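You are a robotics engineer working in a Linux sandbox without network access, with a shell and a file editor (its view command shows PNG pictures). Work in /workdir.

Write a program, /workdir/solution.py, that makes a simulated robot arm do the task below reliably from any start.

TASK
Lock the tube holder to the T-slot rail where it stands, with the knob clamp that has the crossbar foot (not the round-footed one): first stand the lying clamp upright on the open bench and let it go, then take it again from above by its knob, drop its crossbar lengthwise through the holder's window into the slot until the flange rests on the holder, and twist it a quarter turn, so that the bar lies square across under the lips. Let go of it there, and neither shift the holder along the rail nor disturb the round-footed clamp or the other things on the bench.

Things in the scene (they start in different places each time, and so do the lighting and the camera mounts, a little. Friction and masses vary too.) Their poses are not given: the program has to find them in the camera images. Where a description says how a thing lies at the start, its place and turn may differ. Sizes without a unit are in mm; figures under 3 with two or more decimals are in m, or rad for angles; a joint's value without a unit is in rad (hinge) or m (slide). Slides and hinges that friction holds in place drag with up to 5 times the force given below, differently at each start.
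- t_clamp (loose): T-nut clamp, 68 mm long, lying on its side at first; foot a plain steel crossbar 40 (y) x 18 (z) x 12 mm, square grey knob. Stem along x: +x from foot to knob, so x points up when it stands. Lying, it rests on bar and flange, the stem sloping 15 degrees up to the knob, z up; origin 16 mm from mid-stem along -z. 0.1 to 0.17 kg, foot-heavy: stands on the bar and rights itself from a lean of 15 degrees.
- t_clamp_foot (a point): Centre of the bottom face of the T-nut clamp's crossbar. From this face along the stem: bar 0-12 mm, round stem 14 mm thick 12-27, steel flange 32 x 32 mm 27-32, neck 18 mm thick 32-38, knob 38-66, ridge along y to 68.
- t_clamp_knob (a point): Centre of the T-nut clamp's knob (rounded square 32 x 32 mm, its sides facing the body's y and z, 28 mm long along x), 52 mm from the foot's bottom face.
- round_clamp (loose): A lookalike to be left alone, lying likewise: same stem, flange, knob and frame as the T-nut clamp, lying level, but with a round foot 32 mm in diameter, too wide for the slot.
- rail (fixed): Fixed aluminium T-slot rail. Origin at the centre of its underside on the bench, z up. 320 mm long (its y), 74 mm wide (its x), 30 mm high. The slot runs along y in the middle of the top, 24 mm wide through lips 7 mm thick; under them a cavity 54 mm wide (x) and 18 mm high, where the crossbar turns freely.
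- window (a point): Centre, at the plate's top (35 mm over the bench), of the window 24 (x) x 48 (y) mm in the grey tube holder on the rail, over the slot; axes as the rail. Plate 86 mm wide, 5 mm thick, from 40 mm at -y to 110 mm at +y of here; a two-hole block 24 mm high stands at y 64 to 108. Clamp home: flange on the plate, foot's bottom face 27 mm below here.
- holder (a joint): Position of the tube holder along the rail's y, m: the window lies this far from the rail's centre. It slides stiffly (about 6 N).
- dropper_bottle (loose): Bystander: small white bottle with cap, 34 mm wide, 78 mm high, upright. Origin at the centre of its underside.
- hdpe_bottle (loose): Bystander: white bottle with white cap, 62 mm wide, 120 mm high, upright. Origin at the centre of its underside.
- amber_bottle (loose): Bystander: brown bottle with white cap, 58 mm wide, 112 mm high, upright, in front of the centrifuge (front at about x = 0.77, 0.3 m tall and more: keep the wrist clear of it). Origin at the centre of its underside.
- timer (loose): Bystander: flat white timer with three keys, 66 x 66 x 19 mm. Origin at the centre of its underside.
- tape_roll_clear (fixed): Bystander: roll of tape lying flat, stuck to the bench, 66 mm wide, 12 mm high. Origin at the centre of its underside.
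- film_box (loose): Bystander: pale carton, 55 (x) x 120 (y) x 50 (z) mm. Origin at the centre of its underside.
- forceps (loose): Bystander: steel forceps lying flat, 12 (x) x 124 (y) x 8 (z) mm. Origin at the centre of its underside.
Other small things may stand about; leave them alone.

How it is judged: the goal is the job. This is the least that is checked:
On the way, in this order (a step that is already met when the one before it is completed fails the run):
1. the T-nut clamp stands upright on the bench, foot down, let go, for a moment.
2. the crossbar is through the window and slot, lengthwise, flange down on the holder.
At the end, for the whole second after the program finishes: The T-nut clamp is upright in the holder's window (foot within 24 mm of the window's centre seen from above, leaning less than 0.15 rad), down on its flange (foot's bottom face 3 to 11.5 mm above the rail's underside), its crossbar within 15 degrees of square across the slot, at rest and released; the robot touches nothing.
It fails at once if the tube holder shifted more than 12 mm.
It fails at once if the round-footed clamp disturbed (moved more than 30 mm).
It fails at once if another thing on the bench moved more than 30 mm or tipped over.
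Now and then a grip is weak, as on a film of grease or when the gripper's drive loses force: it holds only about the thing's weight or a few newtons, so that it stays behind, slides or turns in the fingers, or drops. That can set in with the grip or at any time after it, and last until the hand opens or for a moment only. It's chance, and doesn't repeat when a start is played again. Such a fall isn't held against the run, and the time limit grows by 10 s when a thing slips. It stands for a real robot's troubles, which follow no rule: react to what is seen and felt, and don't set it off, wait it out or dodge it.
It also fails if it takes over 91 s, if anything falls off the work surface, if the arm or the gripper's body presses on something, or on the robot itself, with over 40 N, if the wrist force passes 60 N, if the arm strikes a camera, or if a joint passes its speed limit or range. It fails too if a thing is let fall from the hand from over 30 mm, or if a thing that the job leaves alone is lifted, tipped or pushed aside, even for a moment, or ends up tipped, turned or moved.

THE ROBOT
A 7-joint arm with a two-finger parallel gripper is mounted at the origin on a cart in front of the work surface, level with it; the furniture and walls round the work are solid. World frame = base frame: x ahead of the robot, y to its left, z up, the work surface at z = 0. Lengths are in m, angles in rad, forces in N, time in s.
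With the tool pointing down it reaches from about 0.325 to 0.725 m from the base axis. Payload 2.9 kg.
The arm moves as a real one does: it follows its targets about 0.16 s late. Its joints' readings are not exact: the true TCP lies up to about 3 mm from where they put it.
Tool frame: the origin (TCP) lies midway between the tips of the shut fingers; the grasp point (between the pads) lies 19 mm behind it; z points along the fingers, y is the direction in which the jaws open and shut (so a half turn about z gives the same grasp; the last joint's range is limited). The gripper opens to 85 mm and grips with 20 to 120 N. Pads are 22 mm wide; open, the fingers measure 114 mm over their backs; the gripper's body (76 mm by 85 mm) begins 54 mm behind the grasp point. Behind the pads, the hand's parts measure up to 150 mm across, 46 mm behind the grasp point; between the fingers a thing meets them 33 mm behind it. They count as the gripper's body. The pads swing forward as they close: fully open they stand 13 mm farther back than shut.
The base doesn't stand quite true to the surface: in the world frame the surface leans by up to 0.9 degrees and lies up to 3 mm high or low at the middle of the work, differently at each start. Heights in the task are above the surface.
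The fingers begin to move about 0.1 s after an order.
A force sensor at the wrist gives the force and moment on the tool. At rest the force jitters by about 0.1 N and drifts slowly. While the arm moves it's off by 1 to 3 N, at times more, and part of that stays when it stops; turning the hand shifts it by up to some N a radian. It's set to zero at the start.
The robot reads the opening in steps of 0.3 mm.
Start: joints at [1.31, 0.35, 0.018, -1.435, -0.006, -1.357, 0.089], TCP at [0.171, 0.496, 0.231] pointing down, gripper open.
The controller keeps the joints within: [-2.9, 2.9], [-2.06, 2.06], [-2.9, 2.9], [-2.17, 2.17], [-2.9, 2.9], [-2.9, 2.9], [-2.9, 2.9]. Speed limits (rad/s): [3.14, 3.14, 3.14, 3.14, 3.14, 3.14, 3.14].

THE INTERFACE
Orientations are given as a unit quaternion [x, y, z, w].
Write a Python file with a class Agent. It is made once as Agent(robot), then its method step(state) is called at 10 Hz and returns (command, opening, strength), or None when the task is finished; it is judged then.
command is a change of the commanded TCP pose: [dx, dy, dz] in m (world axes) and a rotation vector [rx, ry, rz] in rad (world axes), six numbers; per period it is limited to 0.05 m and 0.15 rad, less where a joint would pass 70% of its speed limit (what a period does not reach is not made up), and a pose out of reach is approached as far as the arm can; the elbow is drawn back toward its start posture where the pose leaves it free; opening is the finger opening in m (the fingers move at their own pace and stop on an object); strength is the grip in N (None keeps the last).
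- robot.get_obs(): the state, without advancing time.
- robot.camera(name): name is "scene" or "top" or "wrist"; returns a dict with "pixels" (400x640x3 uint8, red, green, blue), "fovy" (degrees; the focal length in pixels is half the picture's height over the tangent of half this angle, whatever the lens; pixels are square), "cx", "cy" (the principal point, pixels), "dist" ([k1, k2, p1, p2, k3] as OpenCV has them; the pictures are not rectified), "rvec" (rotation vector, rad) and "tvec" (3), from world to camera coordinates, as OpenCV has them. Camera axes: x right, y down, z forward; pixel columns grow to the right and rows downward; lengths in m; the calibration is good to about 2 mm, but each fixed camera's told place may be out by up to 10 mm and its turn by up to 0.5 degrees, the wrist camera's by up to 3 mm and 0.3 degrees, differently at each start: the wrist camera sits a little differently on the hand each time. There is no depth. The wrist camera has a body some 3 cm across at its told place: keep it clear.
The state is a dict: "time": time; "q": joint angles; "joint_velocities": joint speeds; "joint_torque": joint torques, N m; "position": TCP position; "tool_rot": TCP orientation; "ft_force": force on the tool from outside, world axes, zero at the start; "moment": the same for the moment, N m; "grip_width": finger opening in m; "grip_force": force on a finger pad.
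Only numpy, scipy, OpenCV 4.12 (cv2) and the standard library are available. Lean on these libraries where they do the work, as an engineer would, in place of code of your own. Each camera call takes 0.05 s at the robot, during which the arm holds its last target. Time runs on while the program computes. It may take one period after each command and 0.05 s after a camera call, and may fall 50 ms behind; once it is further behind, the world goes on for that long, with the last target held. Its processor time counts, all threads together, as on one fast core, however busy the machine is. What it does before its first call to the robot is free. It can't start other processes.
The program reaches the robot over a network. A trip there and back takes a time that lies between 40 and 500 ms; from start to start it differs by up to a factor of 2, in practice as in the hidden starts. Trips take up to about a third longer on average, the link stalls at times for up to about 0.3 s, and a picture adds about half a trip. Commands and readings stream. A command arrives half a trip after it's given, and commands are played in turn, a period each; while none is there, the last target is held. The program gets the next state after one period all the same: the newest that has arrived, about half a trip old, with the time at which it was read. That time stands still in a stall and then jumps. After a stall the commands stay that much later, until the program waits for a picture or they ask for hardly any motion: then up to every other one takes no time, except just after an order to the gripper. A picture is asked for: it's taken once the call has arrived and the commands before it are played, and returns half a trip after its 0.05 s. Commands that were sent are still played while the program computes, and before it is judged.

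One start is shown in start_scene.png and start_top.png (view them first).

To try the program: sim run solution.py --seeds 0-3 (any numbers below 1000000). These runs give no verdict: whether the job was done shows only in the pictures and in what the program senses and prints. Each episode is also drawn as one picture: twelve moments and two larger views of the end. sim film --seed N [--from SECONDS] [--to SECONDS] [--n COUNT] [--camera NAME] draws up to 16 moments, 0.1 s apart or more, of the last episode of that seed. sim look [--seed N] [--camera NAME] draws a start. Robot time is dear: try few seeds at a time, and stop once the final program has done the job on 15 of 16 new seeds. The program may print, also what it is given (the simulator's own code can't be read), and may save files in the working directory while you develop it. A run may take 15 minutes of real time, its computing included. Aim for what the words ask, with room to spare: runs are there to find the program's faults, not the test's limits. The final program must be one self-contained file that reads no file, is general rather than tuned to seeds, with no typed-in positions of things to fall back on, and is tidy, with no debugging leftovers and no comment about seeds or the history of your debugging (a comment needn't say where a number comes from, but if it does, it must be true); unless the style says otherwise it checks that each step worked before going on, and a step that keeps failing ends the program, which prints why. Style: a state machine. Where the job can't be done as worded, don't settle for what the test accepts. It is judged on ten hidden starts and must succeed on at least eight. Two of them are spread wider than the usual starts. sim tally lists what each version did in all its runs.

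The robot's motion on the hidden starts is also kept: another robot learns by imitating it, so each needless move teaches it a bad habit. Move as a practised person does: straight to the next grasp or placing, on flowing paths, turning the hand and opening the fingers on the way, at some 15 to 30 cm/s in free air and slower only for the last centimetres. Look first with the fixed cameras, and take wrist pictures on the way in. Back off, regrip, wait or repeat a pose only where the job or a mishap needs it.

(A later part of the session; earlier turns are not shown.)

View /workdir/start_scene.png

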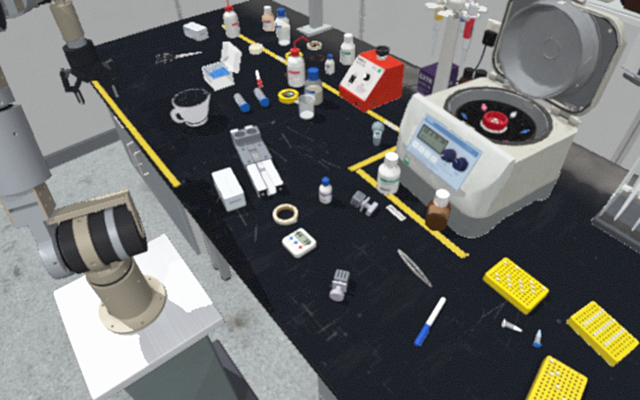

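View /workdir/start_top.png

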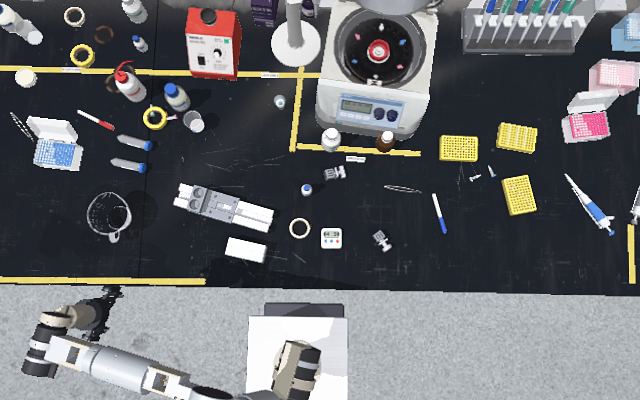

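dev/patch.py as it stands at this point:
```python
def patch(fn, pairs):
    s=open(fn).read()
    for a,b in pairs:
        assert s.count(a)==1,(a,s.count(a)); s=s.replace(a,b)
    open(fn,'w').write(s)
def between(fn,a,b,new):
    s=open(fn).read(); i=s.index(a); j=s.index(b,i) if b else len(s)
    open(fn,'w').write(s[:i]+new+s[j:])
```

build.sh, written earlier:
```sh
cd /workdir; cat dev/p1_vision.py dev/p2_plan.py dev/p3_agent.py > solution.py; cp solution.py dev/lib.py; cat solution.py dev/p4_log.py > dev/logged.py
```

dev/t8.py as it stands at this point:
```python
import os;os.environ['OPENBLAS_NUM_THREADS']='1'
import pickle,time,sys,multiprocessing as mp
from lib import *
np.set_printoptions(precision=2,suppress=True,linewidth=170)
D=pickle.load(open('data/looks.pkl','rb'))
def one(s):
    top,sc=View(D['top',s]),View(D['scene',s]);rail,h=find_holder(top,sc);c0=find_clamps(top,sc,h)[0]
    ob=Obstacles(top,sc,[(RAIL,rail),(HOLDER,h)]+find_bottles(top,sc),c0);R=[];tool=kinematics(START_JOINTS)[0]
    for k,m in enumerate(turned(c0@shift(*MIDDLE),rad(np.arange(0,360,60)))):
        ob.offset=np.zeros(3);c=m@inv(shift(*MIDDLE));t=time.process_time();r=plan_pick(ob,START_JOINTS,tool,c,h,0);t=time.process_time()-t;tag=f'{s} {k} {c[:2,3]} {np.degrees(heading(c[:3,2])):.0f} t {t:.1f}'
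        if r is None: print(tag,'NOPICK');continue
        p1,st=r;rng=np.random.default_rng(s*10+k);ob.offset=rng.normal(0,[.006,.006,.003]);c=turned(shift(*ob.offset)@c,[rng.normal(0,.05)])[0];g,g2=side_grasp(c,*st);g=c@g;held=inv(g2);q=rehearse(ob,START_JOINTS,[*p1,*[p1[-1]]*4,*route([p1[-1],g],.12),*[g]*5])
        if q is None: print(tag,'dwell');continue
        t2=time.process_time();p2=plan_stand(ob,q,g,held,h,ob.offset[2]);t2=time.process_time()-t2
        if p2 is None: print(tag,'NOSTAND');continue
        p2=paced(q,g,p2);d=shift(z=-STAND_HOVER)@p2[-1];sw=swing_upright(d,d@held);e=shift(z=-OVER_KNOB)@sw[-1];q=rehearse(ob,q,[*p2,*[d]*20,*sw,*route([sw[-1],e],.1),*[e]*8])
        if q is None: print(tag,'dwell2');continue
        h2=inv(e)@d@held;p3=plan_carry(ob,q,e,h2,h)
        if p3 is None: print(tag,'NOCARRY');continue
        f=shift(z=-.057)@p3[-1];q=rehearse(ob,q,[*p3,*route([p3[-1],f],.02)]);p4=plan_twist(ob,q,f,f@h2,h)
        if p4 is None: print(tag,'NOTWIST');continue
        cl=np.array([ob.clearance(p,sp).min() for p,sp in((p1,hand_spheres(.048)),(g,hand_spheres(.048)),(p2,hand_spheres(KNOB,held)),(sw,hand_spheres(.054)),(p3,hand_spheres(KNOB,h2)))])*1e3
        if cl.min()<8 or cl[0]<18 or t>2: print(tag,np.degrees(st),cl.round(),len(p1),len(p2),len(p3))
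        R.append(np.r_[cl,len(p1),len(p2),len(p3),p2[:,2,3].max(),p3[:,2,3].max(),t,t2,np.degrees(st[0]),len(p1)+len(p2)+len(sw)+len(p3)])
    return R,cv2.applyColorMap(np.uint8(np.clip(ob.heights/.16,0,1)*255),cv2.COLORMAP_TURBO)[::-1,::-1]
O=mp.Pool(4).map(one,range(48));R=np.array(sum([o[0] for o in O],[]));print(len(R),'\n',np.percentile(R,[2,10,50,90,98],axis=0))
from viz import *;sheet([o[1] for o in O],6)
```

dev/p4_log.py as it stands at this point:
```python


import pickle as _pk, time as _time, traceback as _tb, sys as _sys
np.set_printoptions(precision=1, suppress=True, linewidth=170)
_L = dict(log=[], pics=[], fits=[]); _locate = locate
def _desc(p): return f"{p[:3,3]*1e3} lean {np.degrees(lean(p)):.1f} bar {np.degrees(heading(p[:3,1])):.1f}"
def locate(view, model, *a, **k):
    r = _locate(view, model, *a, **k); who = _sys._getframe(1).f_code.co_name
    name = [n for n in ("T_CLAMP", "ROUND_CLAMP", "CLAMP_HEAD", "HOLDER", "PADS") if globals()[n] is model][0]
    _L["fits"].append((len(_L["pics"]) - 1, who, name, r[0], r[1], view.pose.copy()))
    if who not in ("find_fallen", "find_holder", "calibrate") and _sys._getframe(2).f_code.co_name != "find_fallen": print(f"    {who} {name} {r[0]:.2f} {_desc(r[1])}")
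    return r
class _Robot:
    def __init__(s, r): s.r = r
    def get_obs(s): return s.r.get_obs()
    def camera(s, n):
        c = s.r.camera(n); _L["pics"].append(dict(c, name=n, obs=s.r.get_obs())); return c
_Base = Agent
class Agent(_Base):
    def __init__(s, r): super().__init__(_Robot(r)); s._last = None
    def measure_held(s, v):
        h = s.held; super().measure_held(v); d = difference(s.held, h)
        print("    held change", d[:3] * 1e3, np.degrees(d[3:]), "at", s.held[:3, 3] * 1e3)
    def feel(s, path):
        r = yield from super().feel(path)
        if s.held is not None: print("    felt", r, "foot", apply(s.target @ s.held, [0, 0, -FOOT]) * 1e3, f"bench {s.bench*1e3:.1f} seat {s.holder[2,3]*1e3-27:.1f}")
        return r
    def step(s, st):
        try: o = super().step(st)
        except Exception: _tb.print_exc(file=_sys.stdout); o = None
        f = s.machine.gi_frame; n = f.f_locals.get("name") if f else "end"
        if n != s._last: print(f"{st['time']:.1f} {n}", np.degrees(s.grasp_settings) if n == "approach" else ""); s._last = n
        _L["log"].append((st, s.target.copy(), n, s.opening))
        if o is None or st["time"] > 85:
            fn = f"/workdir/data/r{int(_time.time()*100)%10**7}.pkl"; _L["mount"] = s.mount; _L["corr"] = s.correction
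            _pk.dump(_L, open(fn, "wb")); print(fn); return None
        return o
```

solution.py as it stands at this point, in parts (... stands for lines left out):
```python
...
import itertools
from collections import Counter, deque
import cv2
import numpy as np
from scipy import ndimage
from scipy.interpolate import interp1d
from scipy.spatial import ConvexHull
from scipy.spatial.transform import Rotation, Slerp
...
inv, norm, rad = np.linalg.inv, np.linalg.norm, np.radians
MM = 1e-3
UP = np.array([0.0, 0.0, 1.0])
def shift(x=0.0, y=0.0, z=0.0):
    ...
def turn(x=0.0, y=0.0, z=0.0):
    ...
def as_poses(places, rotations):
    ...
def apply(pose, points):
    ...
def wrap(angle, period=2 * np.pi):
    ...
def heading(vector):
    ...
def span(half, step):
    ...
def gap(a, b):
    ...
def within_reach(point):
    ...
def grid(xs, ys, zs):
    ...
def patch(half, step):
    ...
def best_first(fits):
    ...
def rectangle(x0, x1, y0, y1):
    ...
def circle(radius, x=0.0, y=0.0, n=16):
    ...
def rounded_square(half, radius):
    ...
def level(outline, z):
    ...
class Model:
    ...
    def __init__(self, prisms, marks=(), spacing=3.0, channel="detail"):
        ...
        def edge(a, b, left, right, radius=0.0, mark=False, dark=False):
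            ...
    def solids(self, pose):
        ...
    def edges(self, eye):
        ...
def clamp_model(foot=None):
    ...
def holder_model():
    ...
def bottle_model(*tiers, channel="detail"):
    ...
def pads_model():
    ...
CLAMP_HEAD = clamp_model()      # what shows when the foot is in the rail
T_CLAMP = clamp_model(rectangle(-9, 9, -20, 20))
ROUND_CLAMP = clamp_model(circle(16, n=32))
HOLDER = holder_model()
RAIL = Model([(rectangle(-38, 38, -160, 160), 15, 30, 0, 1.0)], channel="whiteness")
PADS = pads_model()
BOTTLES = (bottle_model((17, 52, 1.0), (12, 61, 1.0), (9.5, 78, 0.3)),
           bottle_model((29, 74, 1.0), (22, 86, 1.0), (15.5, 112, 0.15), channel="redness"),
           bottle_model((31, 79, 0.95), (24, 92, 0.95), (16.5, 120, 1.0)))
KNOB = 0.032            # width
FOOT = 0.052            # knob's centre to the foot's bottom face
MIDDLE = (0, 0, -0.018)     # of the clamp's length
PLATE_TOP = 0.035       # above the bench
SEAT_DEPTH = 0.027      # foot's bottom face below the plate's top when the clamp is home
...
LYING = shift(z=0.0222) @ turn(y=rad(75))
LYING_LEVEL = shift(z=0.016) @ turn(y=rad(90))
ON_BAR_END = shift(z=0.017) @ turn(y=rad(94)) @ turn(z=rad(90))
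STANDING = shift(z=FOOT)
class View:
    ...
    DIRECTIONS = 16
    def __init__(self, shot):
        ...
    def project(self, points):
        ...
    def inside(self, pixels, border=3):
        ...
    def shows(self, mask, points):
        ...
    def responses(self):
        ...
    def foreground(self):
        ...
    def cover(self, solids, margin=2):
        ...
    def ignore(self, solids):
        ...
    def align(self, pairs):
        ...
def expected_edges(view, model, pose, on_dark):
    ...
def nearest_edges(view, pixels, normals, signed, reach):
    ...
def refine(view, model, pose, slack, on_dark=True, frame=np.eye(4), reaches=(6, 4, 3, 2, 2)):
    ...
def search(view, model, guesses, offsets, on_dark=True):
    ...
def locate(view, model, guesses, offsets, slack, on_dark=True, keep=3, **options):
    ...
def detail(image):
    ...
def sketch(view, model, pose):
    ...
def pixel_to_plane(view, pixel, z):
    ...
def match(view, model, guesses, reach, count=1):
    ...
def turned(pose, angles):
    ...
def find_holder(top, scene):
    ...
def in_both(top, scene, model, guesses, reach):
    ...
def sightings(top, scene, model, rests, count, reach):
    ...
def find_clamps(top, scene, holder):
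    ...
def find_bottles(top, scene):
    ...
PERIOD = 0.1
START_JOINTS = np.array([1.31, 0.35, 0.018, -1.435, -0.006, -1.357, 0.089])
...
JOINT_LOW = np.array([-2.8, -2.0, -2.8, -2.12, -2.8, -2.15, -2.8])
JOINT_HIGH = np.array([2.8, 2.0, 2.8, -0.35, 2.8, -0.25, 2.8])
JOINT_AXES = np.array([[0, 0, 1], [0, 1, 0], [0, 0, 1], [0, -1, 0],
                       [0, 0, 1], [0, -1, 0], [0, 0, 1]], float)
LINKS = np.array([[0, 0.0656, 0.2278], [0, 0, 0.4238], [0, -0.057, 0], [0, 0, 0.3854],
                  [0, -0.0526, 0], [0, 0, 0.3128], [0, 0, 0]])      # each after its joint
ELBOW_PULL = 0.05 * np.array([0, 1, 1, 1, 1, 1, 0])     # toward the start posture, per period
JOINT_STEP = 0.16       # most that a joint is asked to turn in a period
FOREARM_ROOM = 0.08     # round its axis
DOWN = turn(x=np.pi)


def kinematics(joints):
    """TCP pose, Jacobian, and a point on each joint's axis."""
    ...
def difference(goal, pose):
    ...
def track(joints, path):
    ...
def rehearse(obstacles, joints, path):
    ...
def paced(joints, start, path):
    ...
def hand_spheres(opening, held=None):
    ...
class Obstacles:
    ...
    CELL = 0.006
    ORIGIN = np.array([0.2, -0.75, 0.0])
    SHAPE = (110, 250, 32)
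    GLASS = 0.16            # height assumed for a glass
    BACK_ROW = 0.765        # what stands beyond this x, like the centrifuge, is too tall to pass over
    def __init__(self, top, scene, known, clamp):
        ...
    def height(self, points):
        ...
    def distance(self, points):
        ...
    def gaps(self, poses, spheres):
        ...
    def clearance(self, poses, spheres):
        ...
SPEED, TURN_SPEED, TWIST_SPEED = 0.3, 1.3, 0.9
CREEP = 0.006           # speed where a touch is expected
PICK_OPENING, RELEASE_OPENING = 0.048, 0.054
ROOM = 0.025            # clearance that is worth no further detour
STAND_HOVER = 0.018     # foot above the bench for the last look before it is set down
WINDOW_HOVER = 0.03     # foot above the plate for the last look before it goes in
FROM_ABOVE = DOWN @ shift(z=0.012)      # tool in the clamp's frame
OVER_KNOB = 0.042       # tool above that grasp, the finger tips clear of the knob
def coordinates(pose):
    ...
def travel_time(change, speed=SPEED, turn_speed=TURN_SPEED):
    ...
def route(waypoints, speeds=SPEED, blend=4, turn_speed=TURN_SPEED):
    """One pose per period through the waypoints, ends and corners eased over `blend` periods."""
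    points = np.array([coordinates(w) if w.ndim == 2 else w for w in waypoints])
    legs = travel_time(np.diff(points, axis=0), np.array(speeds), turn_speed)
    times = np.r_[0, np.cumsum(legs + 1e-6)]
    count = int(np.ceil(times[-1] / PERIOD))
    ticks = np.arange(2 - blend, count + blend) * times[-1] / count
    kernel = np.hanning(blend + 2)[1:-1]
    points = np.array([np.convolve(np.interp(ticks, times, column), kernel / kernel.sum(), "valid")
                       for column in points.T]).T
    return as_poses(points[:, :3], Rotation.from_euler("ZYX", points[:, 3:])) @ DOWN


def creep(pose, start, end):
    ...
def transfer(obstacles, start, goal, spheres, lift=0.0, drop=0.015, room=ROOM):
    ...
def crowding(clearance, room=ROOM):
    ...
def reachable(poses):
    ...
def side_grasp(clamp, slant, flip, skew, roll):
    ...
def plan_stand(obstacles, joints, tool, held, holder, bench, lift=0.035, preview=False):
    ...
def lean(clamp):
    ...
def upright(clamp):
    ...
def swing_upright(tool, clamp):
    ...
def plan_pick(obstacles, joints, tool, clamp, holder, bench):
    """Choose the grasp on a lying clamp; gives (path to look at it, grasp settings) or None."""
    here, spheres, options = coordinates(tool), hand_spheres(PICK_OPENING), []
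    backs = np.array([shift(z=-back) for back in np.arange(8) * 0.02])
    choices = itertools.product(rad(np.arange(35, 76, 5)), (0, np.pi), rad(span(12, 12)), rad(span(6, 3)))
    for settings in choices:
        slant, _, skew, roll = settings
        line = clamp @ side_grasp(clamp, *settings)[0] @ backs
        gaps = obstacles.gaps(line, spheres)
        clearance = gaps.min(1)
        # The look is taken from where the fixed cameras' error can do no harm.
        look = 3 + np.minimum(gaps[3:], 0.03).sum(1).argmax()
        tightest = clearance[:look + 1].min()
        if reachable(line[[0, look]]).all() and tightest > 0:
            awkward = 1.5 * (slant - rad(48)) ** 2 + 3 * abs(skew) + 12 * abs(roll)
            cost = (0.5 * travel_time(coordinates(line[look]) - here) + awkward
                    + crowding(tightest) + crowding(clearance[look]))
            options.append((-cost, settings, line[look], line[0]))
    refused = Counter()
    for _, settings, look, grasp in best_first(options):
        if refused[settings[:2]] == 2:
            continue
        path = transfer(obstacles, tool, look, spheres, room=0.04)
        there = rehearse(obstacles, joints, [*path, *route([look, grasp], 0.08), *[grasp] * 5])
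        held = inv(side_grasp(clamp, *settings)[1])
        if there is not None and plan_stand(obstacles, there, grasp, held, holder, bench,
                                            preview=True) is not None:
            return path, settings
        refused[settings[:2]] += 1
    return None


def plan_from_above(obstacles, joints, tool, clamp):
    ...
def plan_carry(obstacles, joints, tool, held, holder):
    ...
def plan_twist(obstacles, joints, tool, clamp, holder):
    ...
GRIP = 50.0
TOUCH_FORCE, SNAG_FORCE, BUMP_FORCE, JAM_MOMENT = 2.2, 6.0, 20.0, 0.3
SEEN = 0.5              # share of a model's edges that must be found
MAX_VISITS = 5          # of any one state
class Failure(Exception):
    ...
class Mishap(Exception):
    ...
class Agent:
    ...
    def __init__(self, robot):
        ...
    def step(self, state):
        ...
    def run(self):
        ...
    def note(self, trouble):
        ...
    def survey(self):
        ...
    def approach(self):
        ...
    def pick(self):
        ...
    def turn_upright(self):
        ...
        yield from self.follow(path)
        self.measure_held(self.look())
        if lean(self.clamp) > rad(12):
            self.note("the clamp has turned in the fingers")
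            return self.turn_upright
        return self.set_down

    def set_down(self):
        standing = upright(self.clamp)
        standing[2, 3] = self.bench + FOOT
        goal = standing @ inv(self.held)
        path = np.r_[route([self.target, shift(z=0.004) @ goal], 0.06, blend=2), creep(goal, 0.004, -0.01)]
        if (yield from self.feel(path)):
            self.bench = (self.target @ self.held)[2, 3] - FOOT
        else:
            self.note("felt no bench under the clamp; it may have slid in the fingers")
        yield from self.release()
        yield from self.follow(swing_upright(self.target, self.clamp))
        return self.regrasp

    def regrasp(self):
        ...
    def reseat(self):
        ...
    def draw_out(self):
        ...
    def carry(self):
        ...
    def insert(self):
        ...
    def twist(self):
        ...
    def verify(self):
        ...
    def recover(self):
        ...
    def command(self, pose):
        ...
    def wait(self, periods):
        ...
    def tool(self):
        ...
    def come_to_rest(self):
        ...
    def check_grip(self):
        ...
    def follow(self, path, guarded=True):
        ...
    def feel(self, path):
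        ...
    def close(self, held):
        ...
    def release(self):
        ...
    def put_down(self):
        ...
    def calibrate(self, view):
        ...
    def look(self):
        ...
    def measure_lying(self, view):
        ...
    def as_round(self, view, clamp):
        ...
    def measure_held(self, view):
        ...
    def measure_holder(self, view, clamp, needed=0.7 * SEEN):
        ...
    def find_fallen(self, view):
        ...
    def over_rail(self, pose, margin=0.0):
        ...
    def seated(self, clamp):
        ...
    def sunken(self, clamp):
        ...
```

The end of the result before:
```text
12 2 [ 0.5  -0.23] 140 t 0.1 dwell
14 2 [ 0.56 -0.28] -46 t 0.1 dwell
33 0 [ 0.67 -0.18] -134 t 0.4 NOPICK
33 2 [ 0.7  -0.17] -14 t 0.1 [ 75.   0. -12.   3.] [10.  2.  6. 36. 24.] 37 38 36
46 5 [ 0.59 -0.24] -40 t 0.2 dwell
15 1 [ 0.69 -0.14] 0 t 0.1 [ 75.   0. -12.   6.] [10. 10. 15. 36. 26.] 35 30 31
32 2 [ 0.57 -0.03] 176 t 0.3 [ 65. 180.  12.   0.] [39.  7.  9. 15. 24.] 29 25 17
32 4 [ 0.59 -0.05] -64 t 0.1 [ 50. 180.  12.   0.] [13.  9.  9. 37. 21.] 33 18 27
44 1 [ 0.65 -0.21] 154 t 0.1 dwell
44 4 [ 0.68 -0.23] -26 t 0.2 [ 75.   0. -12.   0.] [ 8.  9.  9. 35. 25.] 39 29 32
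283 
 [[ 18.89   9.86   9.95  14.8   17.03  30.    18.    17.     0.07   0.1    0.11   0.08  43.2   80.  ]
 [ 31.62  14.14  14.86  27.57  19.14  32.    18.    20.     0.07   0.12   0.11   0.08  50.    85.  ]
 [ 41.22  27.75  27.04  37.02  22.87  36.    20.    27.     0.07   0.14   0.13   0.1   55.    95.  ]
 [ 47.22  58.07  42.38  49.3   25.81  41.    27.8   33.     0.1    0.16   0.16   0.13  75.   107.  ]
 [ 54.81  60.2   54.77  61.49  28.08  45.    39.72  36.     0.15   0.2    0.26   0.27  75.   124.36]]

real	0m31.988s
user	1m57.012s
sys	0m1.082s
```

```bash
cd /workdir && python3 - <<'E'
import sys; sys.path.insert(0,'dev')
from patch import *
patch('dev/t8.py',[("print(tag,'dwell');continue","pp=route([p1[-1],g],.12);q=list(track(START_JOINTS,[*p1,*[p1[-1]]*4,*pp,*[g]*5]))[-1][0];print(tag,'dwell',len(pp),q,np.degrees(st),coordinates(g)[3]-heading(g[:3,3]))")])
E
python3 dev/t8.py | grep -e dwell -e NO; python3 dev/t10.py data/r2066253.pkl | tail -1
sed -i 's/awkward = 1.5 \* (slant - rad(48)) \*\* 2/awkward = 6 * (slant - rad(48)) ** 2/' dev/lib.py; python3 dev/t8.py
```

```text
12 2 [ 0.5  -0.23] 140 t 0.1 dwell 8 [-0.19  0.54 -0.16 -1.88 -0.01 -0.48 -2.81] [60.  0.  0.  0.] 2.938952002368673
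14 2 [ 0.56 -0.28] -46 t 0.1 dwell 8 [-0.55  1.1   0.2  -0.78 -0.04 -1.69 -2.8 ] [ 50. 180.   0.   0.] 2.874693462326018
33 0 [ 0.67 -0.18] -134 t 0.4 NOPICK
46 5 [ 0.59 -0.24] -40 t 0.2 dwell 8 [-0.39  0.88  0.09 -1.13 -0.01 -1.3  -2.8 ] [ 65. 180.   0.   0.] 2.860908843108316
44 1 [ 0.65 -0.21] 154 t 0.1 dwell 8 [-0.18  0.69 -0.07 -1.64 -0.12 -0.39 -2.83] [50.  0.  0.  0.] 3.042353701402579
(17, array([ 0.35, -0.23,  0.06, -0.1 ,  1.13, -0.  ]))
5 4 [ 0.59 -0.3 ] 40 t 0.1 [ 60.   0. -12.   0.] [17. 11. 16. 49. 19.] 39 21 26
15 1 [ 0.69 -0.14] 0 t 0.1 [ 75.   0. -12.   6.] [10. 10. 15. 36. 26.] 35 30 31
25 3 [ 0.62 -0.24] -30 t 0.1 dwell 8 [-0.41  1.03  0.17 -0.86 -0.06 -1.51 -2.8 ] [ 60. 180. -12.   0.] 2.8764800109995914
14 2 [ 0.56 -0.28] -46 t 0.1 dwell 8 [-0.55  1.1   0.2  -0.78 -0.04 -1.69 -2.8 ] [ 50. 180.   0.   0.] 2.874693462326018
32 2 [ 0.57 -0.03] 176 t 0.3 [ 65. 180.  12.   0.] [39.  7.  9. 15. 24.] 29 25 17
32 4 [ 0.59 -0.05] -64 t 0.1 [ 50. 180.  12.   0.] [13.  9.  9. 37. 21.] 33 18 27
44 1 [ 0.65 -0.21] 154 t 0.1 dwell 8 [-0.18  0.69 -0.07 -1.64 -0.12 -0.39 -2.83] [50.  0.  0.  0.] 3.042353701402579
44 4 [ 0.68 -0.23] -26 t 0.2 [ 75.   0. -12.   0.] [ 8.  9.  9. 35. 25.] 39 29 32
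33 0 [ 0.67 -0.18] -134 t 0.4 NOPICK
33 2 [ 0.7  -0.17] -14 t 0.1 [ 75.   0. -12.   3.] [10.  2.  6. 36. 24.] 37 38 36
34 3 [ 0.47 -0.13] 134 t 0.1 dwell 9 [-0.01  0.49 -0.15 -1.95  0.02 -0.55 -2.8 ] [65.  0. 12.  0.] 2.9073463422233417
46 5 [ 0.59 -0.24] -40 t 0.2 dwell 8 [-0.39  0.88  0.09 -1.13 -0.01 -1.3  -2.8 ] [ 65. 180.   0.   0.] 2.860908843108316
287 
 [[ 18.63   9.87  10.    14.8   16.93  30.    18.    17.     0.07   0.1    0.11   0.08  45.    80.  ]
 [ 30.61  14.92  14.88  28.11  19.05  32.    18.    20.     0.07   0.11   0.12   0.08  50.    85.  ]
 [ 40.74  26.64  26.29  37.25  22.87  36.    20.    27.     0.07   0.14   0.13   0.1   50.    95.  ]
 [ 47.21  58.07  42.34  50.82  25.79  42.    27.    32.     0.08   0.16   0.15   0.13  70.   105.  ]
 [ 53.36  60.2   54.77  61.09  28.06  45.    38.28  36.     0.14   0.2    0.24   0.27  75.   121.  ]]
```

```bash
cd /workdir && python3 - <<'E'
import sys; sys.path.insert(0,'dev')
from patch import *
patch('dev/p2_plan.py',[
("awkward = 1.5 *","awkward = 4 *"),
("""    legs = travel_time(""","""    points[:, 3] = np.unwrap(points[:, 3])
    legs = travel_time("""),
("""        if reachable(line[[0, look]]).all() and tightest > 0:
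""","""        there = coordinates(line[look])
        if tightest > 0 and abs(there[3] - heading(there)) < MOST_YAW and reachable(line[[0, look]]).all():
"""),
("""            cost = (0.5 * travel_time(coordinates(line[look]) - here) + awkward
                    + crowding(tightest) + crowding(clearance[look]))
""","""            cost = 0.5 * travel_time(there - here) + awkward + crowding(tightest) + crowding(clearance[look])
"""),
("        there = rehearse(obstacles, joints, [*path, *route(","        grasping = rehearse(obstacles, joints, [*path, *route("),
("""        if there is not None and plan_stand(obstacles, there, grasp, held, holder, bench,
                                            preview=True) is not None:""","""        if grasping is not None and plan_stand(obstacles, grasping, grasp, held, holder, bench,
                                               preview=True) is not None:"""),
("JOINT_STEP = 0.16 ","MOST_YAW = 2.75         # of a planned grasp against the arm, leaving the last joint room to correct it\nJOINT_STEP = 0.16 "),
])
E
sh dev/build.sh; python3 dev/t8.py;  awk 'length>110{print FILENAME": "FNR": "length}' solution.py; cat dev/t6.py; ls dev
```

```text
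5 4 [ 0.59 -0.3 ] 40 t 0.1 [ 60.   0. -12.   0.] [17. 11. 16. 49. 19.] 39 21 26
15 1 [ 0.69 -0.14] 0 t 0.1 [ 75.   0. -12.   6.] [10. 10. 15. 36. 26.] 35 30 31
32 2 [ 0.57 -0.03] 176 t 0.2 [ 65. 180.  12.   0.] [39.  7.  9. 15. 24.] 29 25 17
32 4 [ 0.59 -0.05] -64 t 0.1 [ 50. 180.  12.   0.] [13.  9.  9. 37. 21.] 33 18 27
44 4 [ 0.68 -0.23] -26 t 0.1 [ 75.   0. -12.   0.] [ 8.  9.  9. 35. 25.] 39 29 32
33 0 [ 0.67 -0.18] -134 t 0.4 NOPICK
33 2 [ 0.7  -0.17] -14 t 0.1 [ 75.   0. -12.   3.] [10.  2.  6. 36. 24.] 37 38 36
33 5 [ 0.66 -0.16] 166 t 0.2 [ 65. 180.  12.   6.] [34.  7.  7. 16. 19.] 38 32 22
287 
 [[ 18.63   9.67   9.54  14.8   16.93  30.    18.    16.     0.07   0.1    0.11   0.08  45.    80.  ]
 [ 30.93  14.81  14.88  28.11  19.05  32.    18.    19.     0.07   0.12   0.12   0.08  50.    85.  ]
 [ 40.95  26.85  26.87  37.28  22.87  36.    20.    27.     0.07   0.14   0.13   0.1   55.    95.  ]
 [ 47.42  58.07  42.34  50.76  25.79  41.    28.    32.     0.08   0.16   0.14   0.14  70.   106.4 ]
 [ 54.76  60.2   54.77  66.95  28.06  45.    38.28  36.     0.14   0.2    0.23   0.19  75.   121.  ]]
import pickle,time,sys,lib as S
from lib import *
from viz import *
np.set_printoptions(precision=2,suppress=True,linewidth=170)
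D=pickle.load(open('data/looks.pkl','rb'));L=[];B=[]
for s in range(48):
    t=time.process_time(); top,sc=View(D['top',s]),View(D['scene',s])
    rail,h=find_holder(top,sc); C=find_clamps(top,sc,h); c=C[0]; bt=find_bottles(top,sc)
    ob=Obstacles(top,sc,[(RAIL,rail),(HOLDER,h)]+bt,c); t1=time.process_time()
    tool=kinematics(START_JOINTS)[0]; r=plan_pick(ob,START_JOINTS,tool,c,h,0); t2=time.process_time()
    im=cv2.applyColorMap(np.uint8(np.clip(ob.heights/.13,0,1)*255),cv2.COLORMAP_TURBO)[::-1,::-1]; im=cv2.resize(im,None,fx=2,fy=2,interpolation=0)
    px=lambda p:(int(499-(p[1]+.75)/.003),int(219-(p[0]-.2)/.003))
    cv2.line(im,px(c[:3,3]),px(apply(c,[0,0,-.05])),(255,255,255),1);cv2.circle(im,px(c[:3,3]),4,(255,255,255),-1)
    if r is None: print(s,'NO PLAN',c[:2,3],np.degrees(heading(c[:3,2])))
    else:
        path,st=r; g,g2=side_grasp(c,*st); g=c@g; q=rehearse(ob,START_JOINTS,np.r_[path,route([path[-1],g],.15)]); t3=time.process_time(); p2=plan_stand(ob,q,g,inv(g2),h,0); t4=time.process_time()
        print(s,np.array([t1-t,t2-t1,t4-t3]),len(bt),c[:2,3],'set',np.degrees(st).round(),'clr',(ob.clearance(np.array([g,path[-1],p2[-1]]),hand_spheres(.048))*1e3).round(),(ob.clearance(p2,hand_spheres(.032,inv(g2))).min()*1e3).round(),'n',len(path),len(p2),'zmax',p2[:,2,3].max().round(2),'yaw',np.degrees([coordinates(g)[3],coordinates(p2[-1])[3]]).round(),h[:2,3],round(np.degrees(heading(h[:3,0]))))
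        cv2.polylines(im,[np.int32([px(p[:3,3]) for p in np.r_[path,p2]])],False,(0,255,0))
        for p in(g,p2[-1]): cv2.line(im,px(p[:3,3]),px(apply(p,[0,0,-.2])),(255,0,255))
    L.append(cv2.putText(im[:,:480].copy(),str(s),(5,210),0,.6,(0,255,255)))
    if s<3: B+=[overlay(S,v,bt,half=75,size=600,centre=cc) for v,cc in((top,(350,180)),(sc,(385,195)))]
sheet(L[:36],4);sheet(B[::2]+B[1::2],3,'m2.png')
an.py
build.sh
explore.py
explore2.py
faulty.py
fin.py
kin.py
lib.py
logged.py
mklooks.py
p1_vision.py
p2_plan.py
p3_agent.py
p4_log.py
p5_fault.py
p6_twist.py
patch.py
show.py
t1.py
t10.py
t2.py
t3.py
t4.py
t5.py
t6.py
t7.py
t8.py
t9.py
tr.py
tw.py
twisty.py
viz.py
```

```bash
cd /workdir && mv data/r*.pkl data/old/; md5sum solution.py; sim run solution.py --seeds 102,200,201,202,203 | grep -v -e drawn -e printed:; sim tally | tail -1
```

```text
0de1d9a21797cfdf231fddd01b344adb  solution.py
seed 102: ran (28.79 s, 0.61 s of it while the program computed)
  peaks (forces smoothed over 0.04 s; joint_speed as a share of its limit): {'wrist_N': 13.31, 'joint_speed': 0.54}
    Locked: the crossbar is 0.3 degrees from square
seed 200: stopped at 10.62 s: the arm or the gripper's body pressed on something with over 40 N (arm wrist1 on hdpe_bottle_c1) (10.62 s, 0.56 s of it while the program computed)
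  peaks (forces smoothed over 0.04 s; joint_speed as a share of its limit): {'wrist_N': 21.54, 'joint_speed': 0.41}
seed 201: ran (26.17 s, 0.59 s of it while the program computed)
  peaks (forces smoothed over 0.04 s; joint_speed as a share of its limit): {'wrist_N': 13.12, 'joint_speed': 0.57}
    Locked: the crossbar is 1.4 degrees from square
seed 202: ran (24.63 s, 0.66 s of it while the program computed)
  peaks (forces smoothed over 0.04 s; joint_speed as a share of its limit): {'wrist_N': 13.5, 'joint_speed': 0.48}
    Locked: the crossbar is 0.2 degrees from square
seed 203: ran (26.31 s, 0.65 s of it while the program computed)
  peaks (forces smoothed over 0.04 s; joint_speed as a share of its limit): {'wrist_N': 14.16, 'joint_speed': 0.61}
    Locked: the crossbar is 0.2 degrees from square
5 run
version 23, solution.py as it stands: 5 runs, on seeds 102,200-203; peak wrist force 22 N, highest fall 0 mm, largest shift of a thing to be left alone 4 mm
```

```bash
cd /workdir && cp $(ls -t pics/film_*_200.png | head -1) m.png; cat dev/mklooks.py; sim film --seed 200 --from 9.5 --n 4 --camera scene
```

View /workdir/m.png

```text
import pickle
from p1_vision import *
pics=pickle.load(open('data/ex0.pkl','rb'))[1]
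sift=cv2.SIFT_create(); out={}
for ref in pics[:2]:
    n=ref['name']; v=View(ref); k0,d0=sift.detectAndCompute(np.uint8(v.grey),None)
    for s in range(48):
        sh={k:ref[k] for k in('fovy','cx','cy','dist','rvec','tvec')}; sh['pixels']=cv2.imread(f'looks/{n}_{s}.png')[:,:,::-1].copy()
        w=View(sh); k,d=sift.detectAndCompute(np.uint8(w.grey),None)
        m=[a for a,b in cv2.BFMatcher().knnMatch(d0,d,2) if a.distance<.7*b.distance]
        A=np.array([k0[a.queryIdx].pt for a in m]);B=np.array([k[a.trainIdx].pt for a in m])
        H,inl=cv2.findHomography(A,B,cv2.RANSAC,2)
        A=v.project(grid([.4,.55,.7],[-.3,0,.3],[0])); B=cv2.perspectiveTransform(A[None],H)[0]
        r=lambda p:np.c_[(p-v.centre)/v.focal,np.ones(len(p))]
        Rr=Rotation.align_vectors(r(B),r(A))[0]
        sh['rvec']=(Rr*Rotation.from_rotvec(ref['rvec'])).as_rotvec(); sh['tvec']=Rr.apply(ref['tvec']); out[n,s]=sh
pickle.dump(out,open('data/looks.pkl','wb'))
picture: /workdir/pics/part_14_200.png
```

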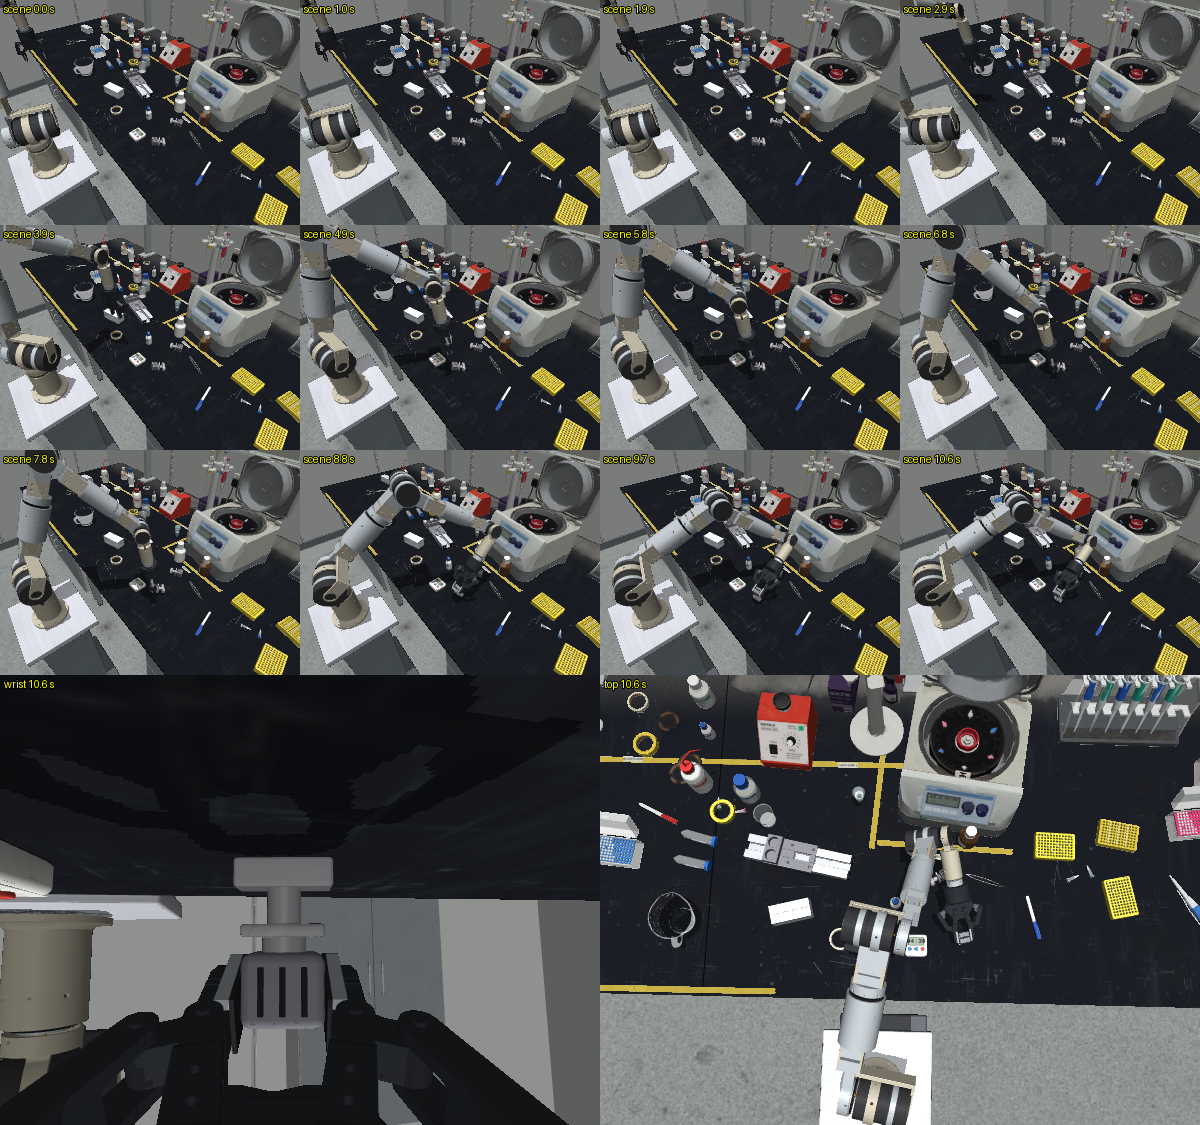

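```bash
cd /workdir && sed 's/st\["time"\] > 85/st["time"] > 9.9/; s/^            fn = f/            [s.robot.camera(n) for n in ("top", "top", "top", "scene")]; fn = f/' dev/logged.py > dev/faulty.py && sed -i 's/^    def set_down(self):/    def set_down(self):\n        yield from self.wait(30)/' dev/faulty.py && sim run dev/faulty.py --seeds 200 && cat > dev/t11.py <<'E'
import pickle,glob
from lib import *
np.set_printoptions(precision=0,suppress=True,linewidth=170)
D=pickle.load(open(sorted(glob.glob('data/r*.pkl'))[-1],'rb'))
top,sc=View(D['pics'][0]),View(D['pics'][1]);rail,h=find_holder(top,sc);c0=find_clamps(top,sc,h)[0];bt=find_bottles(top,sc)
print([p[:3,3]*1e3 for m,p in bt]); ob=Obstacles(top,sc,[(RAIL,rail),(HOLDER,h)]+bt,c0)
ims=[]
for P in D['pics'][-2:]:
    v=View(P);q=P['obs']['q'];T,J,pl=kinematics(q);Z=5
    c=v.project(pl[4]-0.1*(pl[4]-pl[3])).astype(int)-70; im=cv2.resize(v.colour[c[1]:c[1]+140,c[0]:c[0]+140,::-1],None,fx=Z,fy=Z,interpolation=cv2.INTER_CUBIC)
    px=lambda p:tuple(((v.project(p)-c+.5)*Z).astype(int))
    ax=(pl[4]-pl[5])/norm(pl[4]-pl[5]); fw=(pl[4]-pl[3])/norm(pl[4]-pl[3])
    for a,b in((3,4),(4,5),(5,6)): cv2.line(im,px(pl[a]),px(pl[b]),(0,255,0))
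    for k in range(-2,8): cv2.circle(im,px(pl[5]+ax*.02*k),2,(0,0,255),-1)
    for k in range(1,8): cv2.circle(im,px(pl[4]-fw*.05*k),2,(0,255,255),-1)
    for p,r in[(pl[5],.078),(pl[4],.05)]: cv2.circle(im,px(p),int(Z*r*v.focal/((p-v.pose[:3,3])@v.pose[:3,2])),(255,0,255))
    ims.append(im)
print(q*100,np.array(pl[3:6])*1e3,ob.distance(np.array(pl[4:6]))*1e3,ob.gaps(T,hand_spheres(.054))*1e3)
cv2.imwrite('m.png',np.hstack(ims))
E
python3 dev/t11.py
```

View /workdir/m.png

```text
seed 200: ran (12.77 s, 0.89 s of it while the program computed)
  peaks (forces smoothed over 0.04 s; joint_speed as a share of its limit): {'wrist_N': 11.21, 'joint_speed': 0.41}
  printed:
    0.0 approach [ 65. 180.   0.   0.]
        measure_lying T_CLAMP 0.86 [ 435.1 -202.2   20.1] lean 75.7 bar -122.0
        as_round ROUND_CLAMP 0.64 [ 436.2 -202.4   12.8] lean 89.6 bar -122.7
    5.2 pick 
    7.1 turn_upright 
    8.0 s: the clamp slipped out of the fingers
    8.0 recover 
    9.4 approach [ 65. 180.   0.   0.]
    /workdir/data/r2108247.pkl
seed 200 drawn, picture: /workdir/pics/film_40_200.png
1 run
[array([518., -51.,   0.]), array([ 722., -266.,    0.]), array([ 696., -106.,    0.])]
[ -24.   32.  -13. -168.    4. -114.   -8.] [[ 126.  -21.  632.]
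 [ 451. -150.  472.]
 [ 432. -199.  472.]] [330. 332.] [111. 121. 129. 141. 155. 122.  90. 100. 103. 115. 129. 110. 115. 139. 168. 202. 238. 254. 182. 188.]
```

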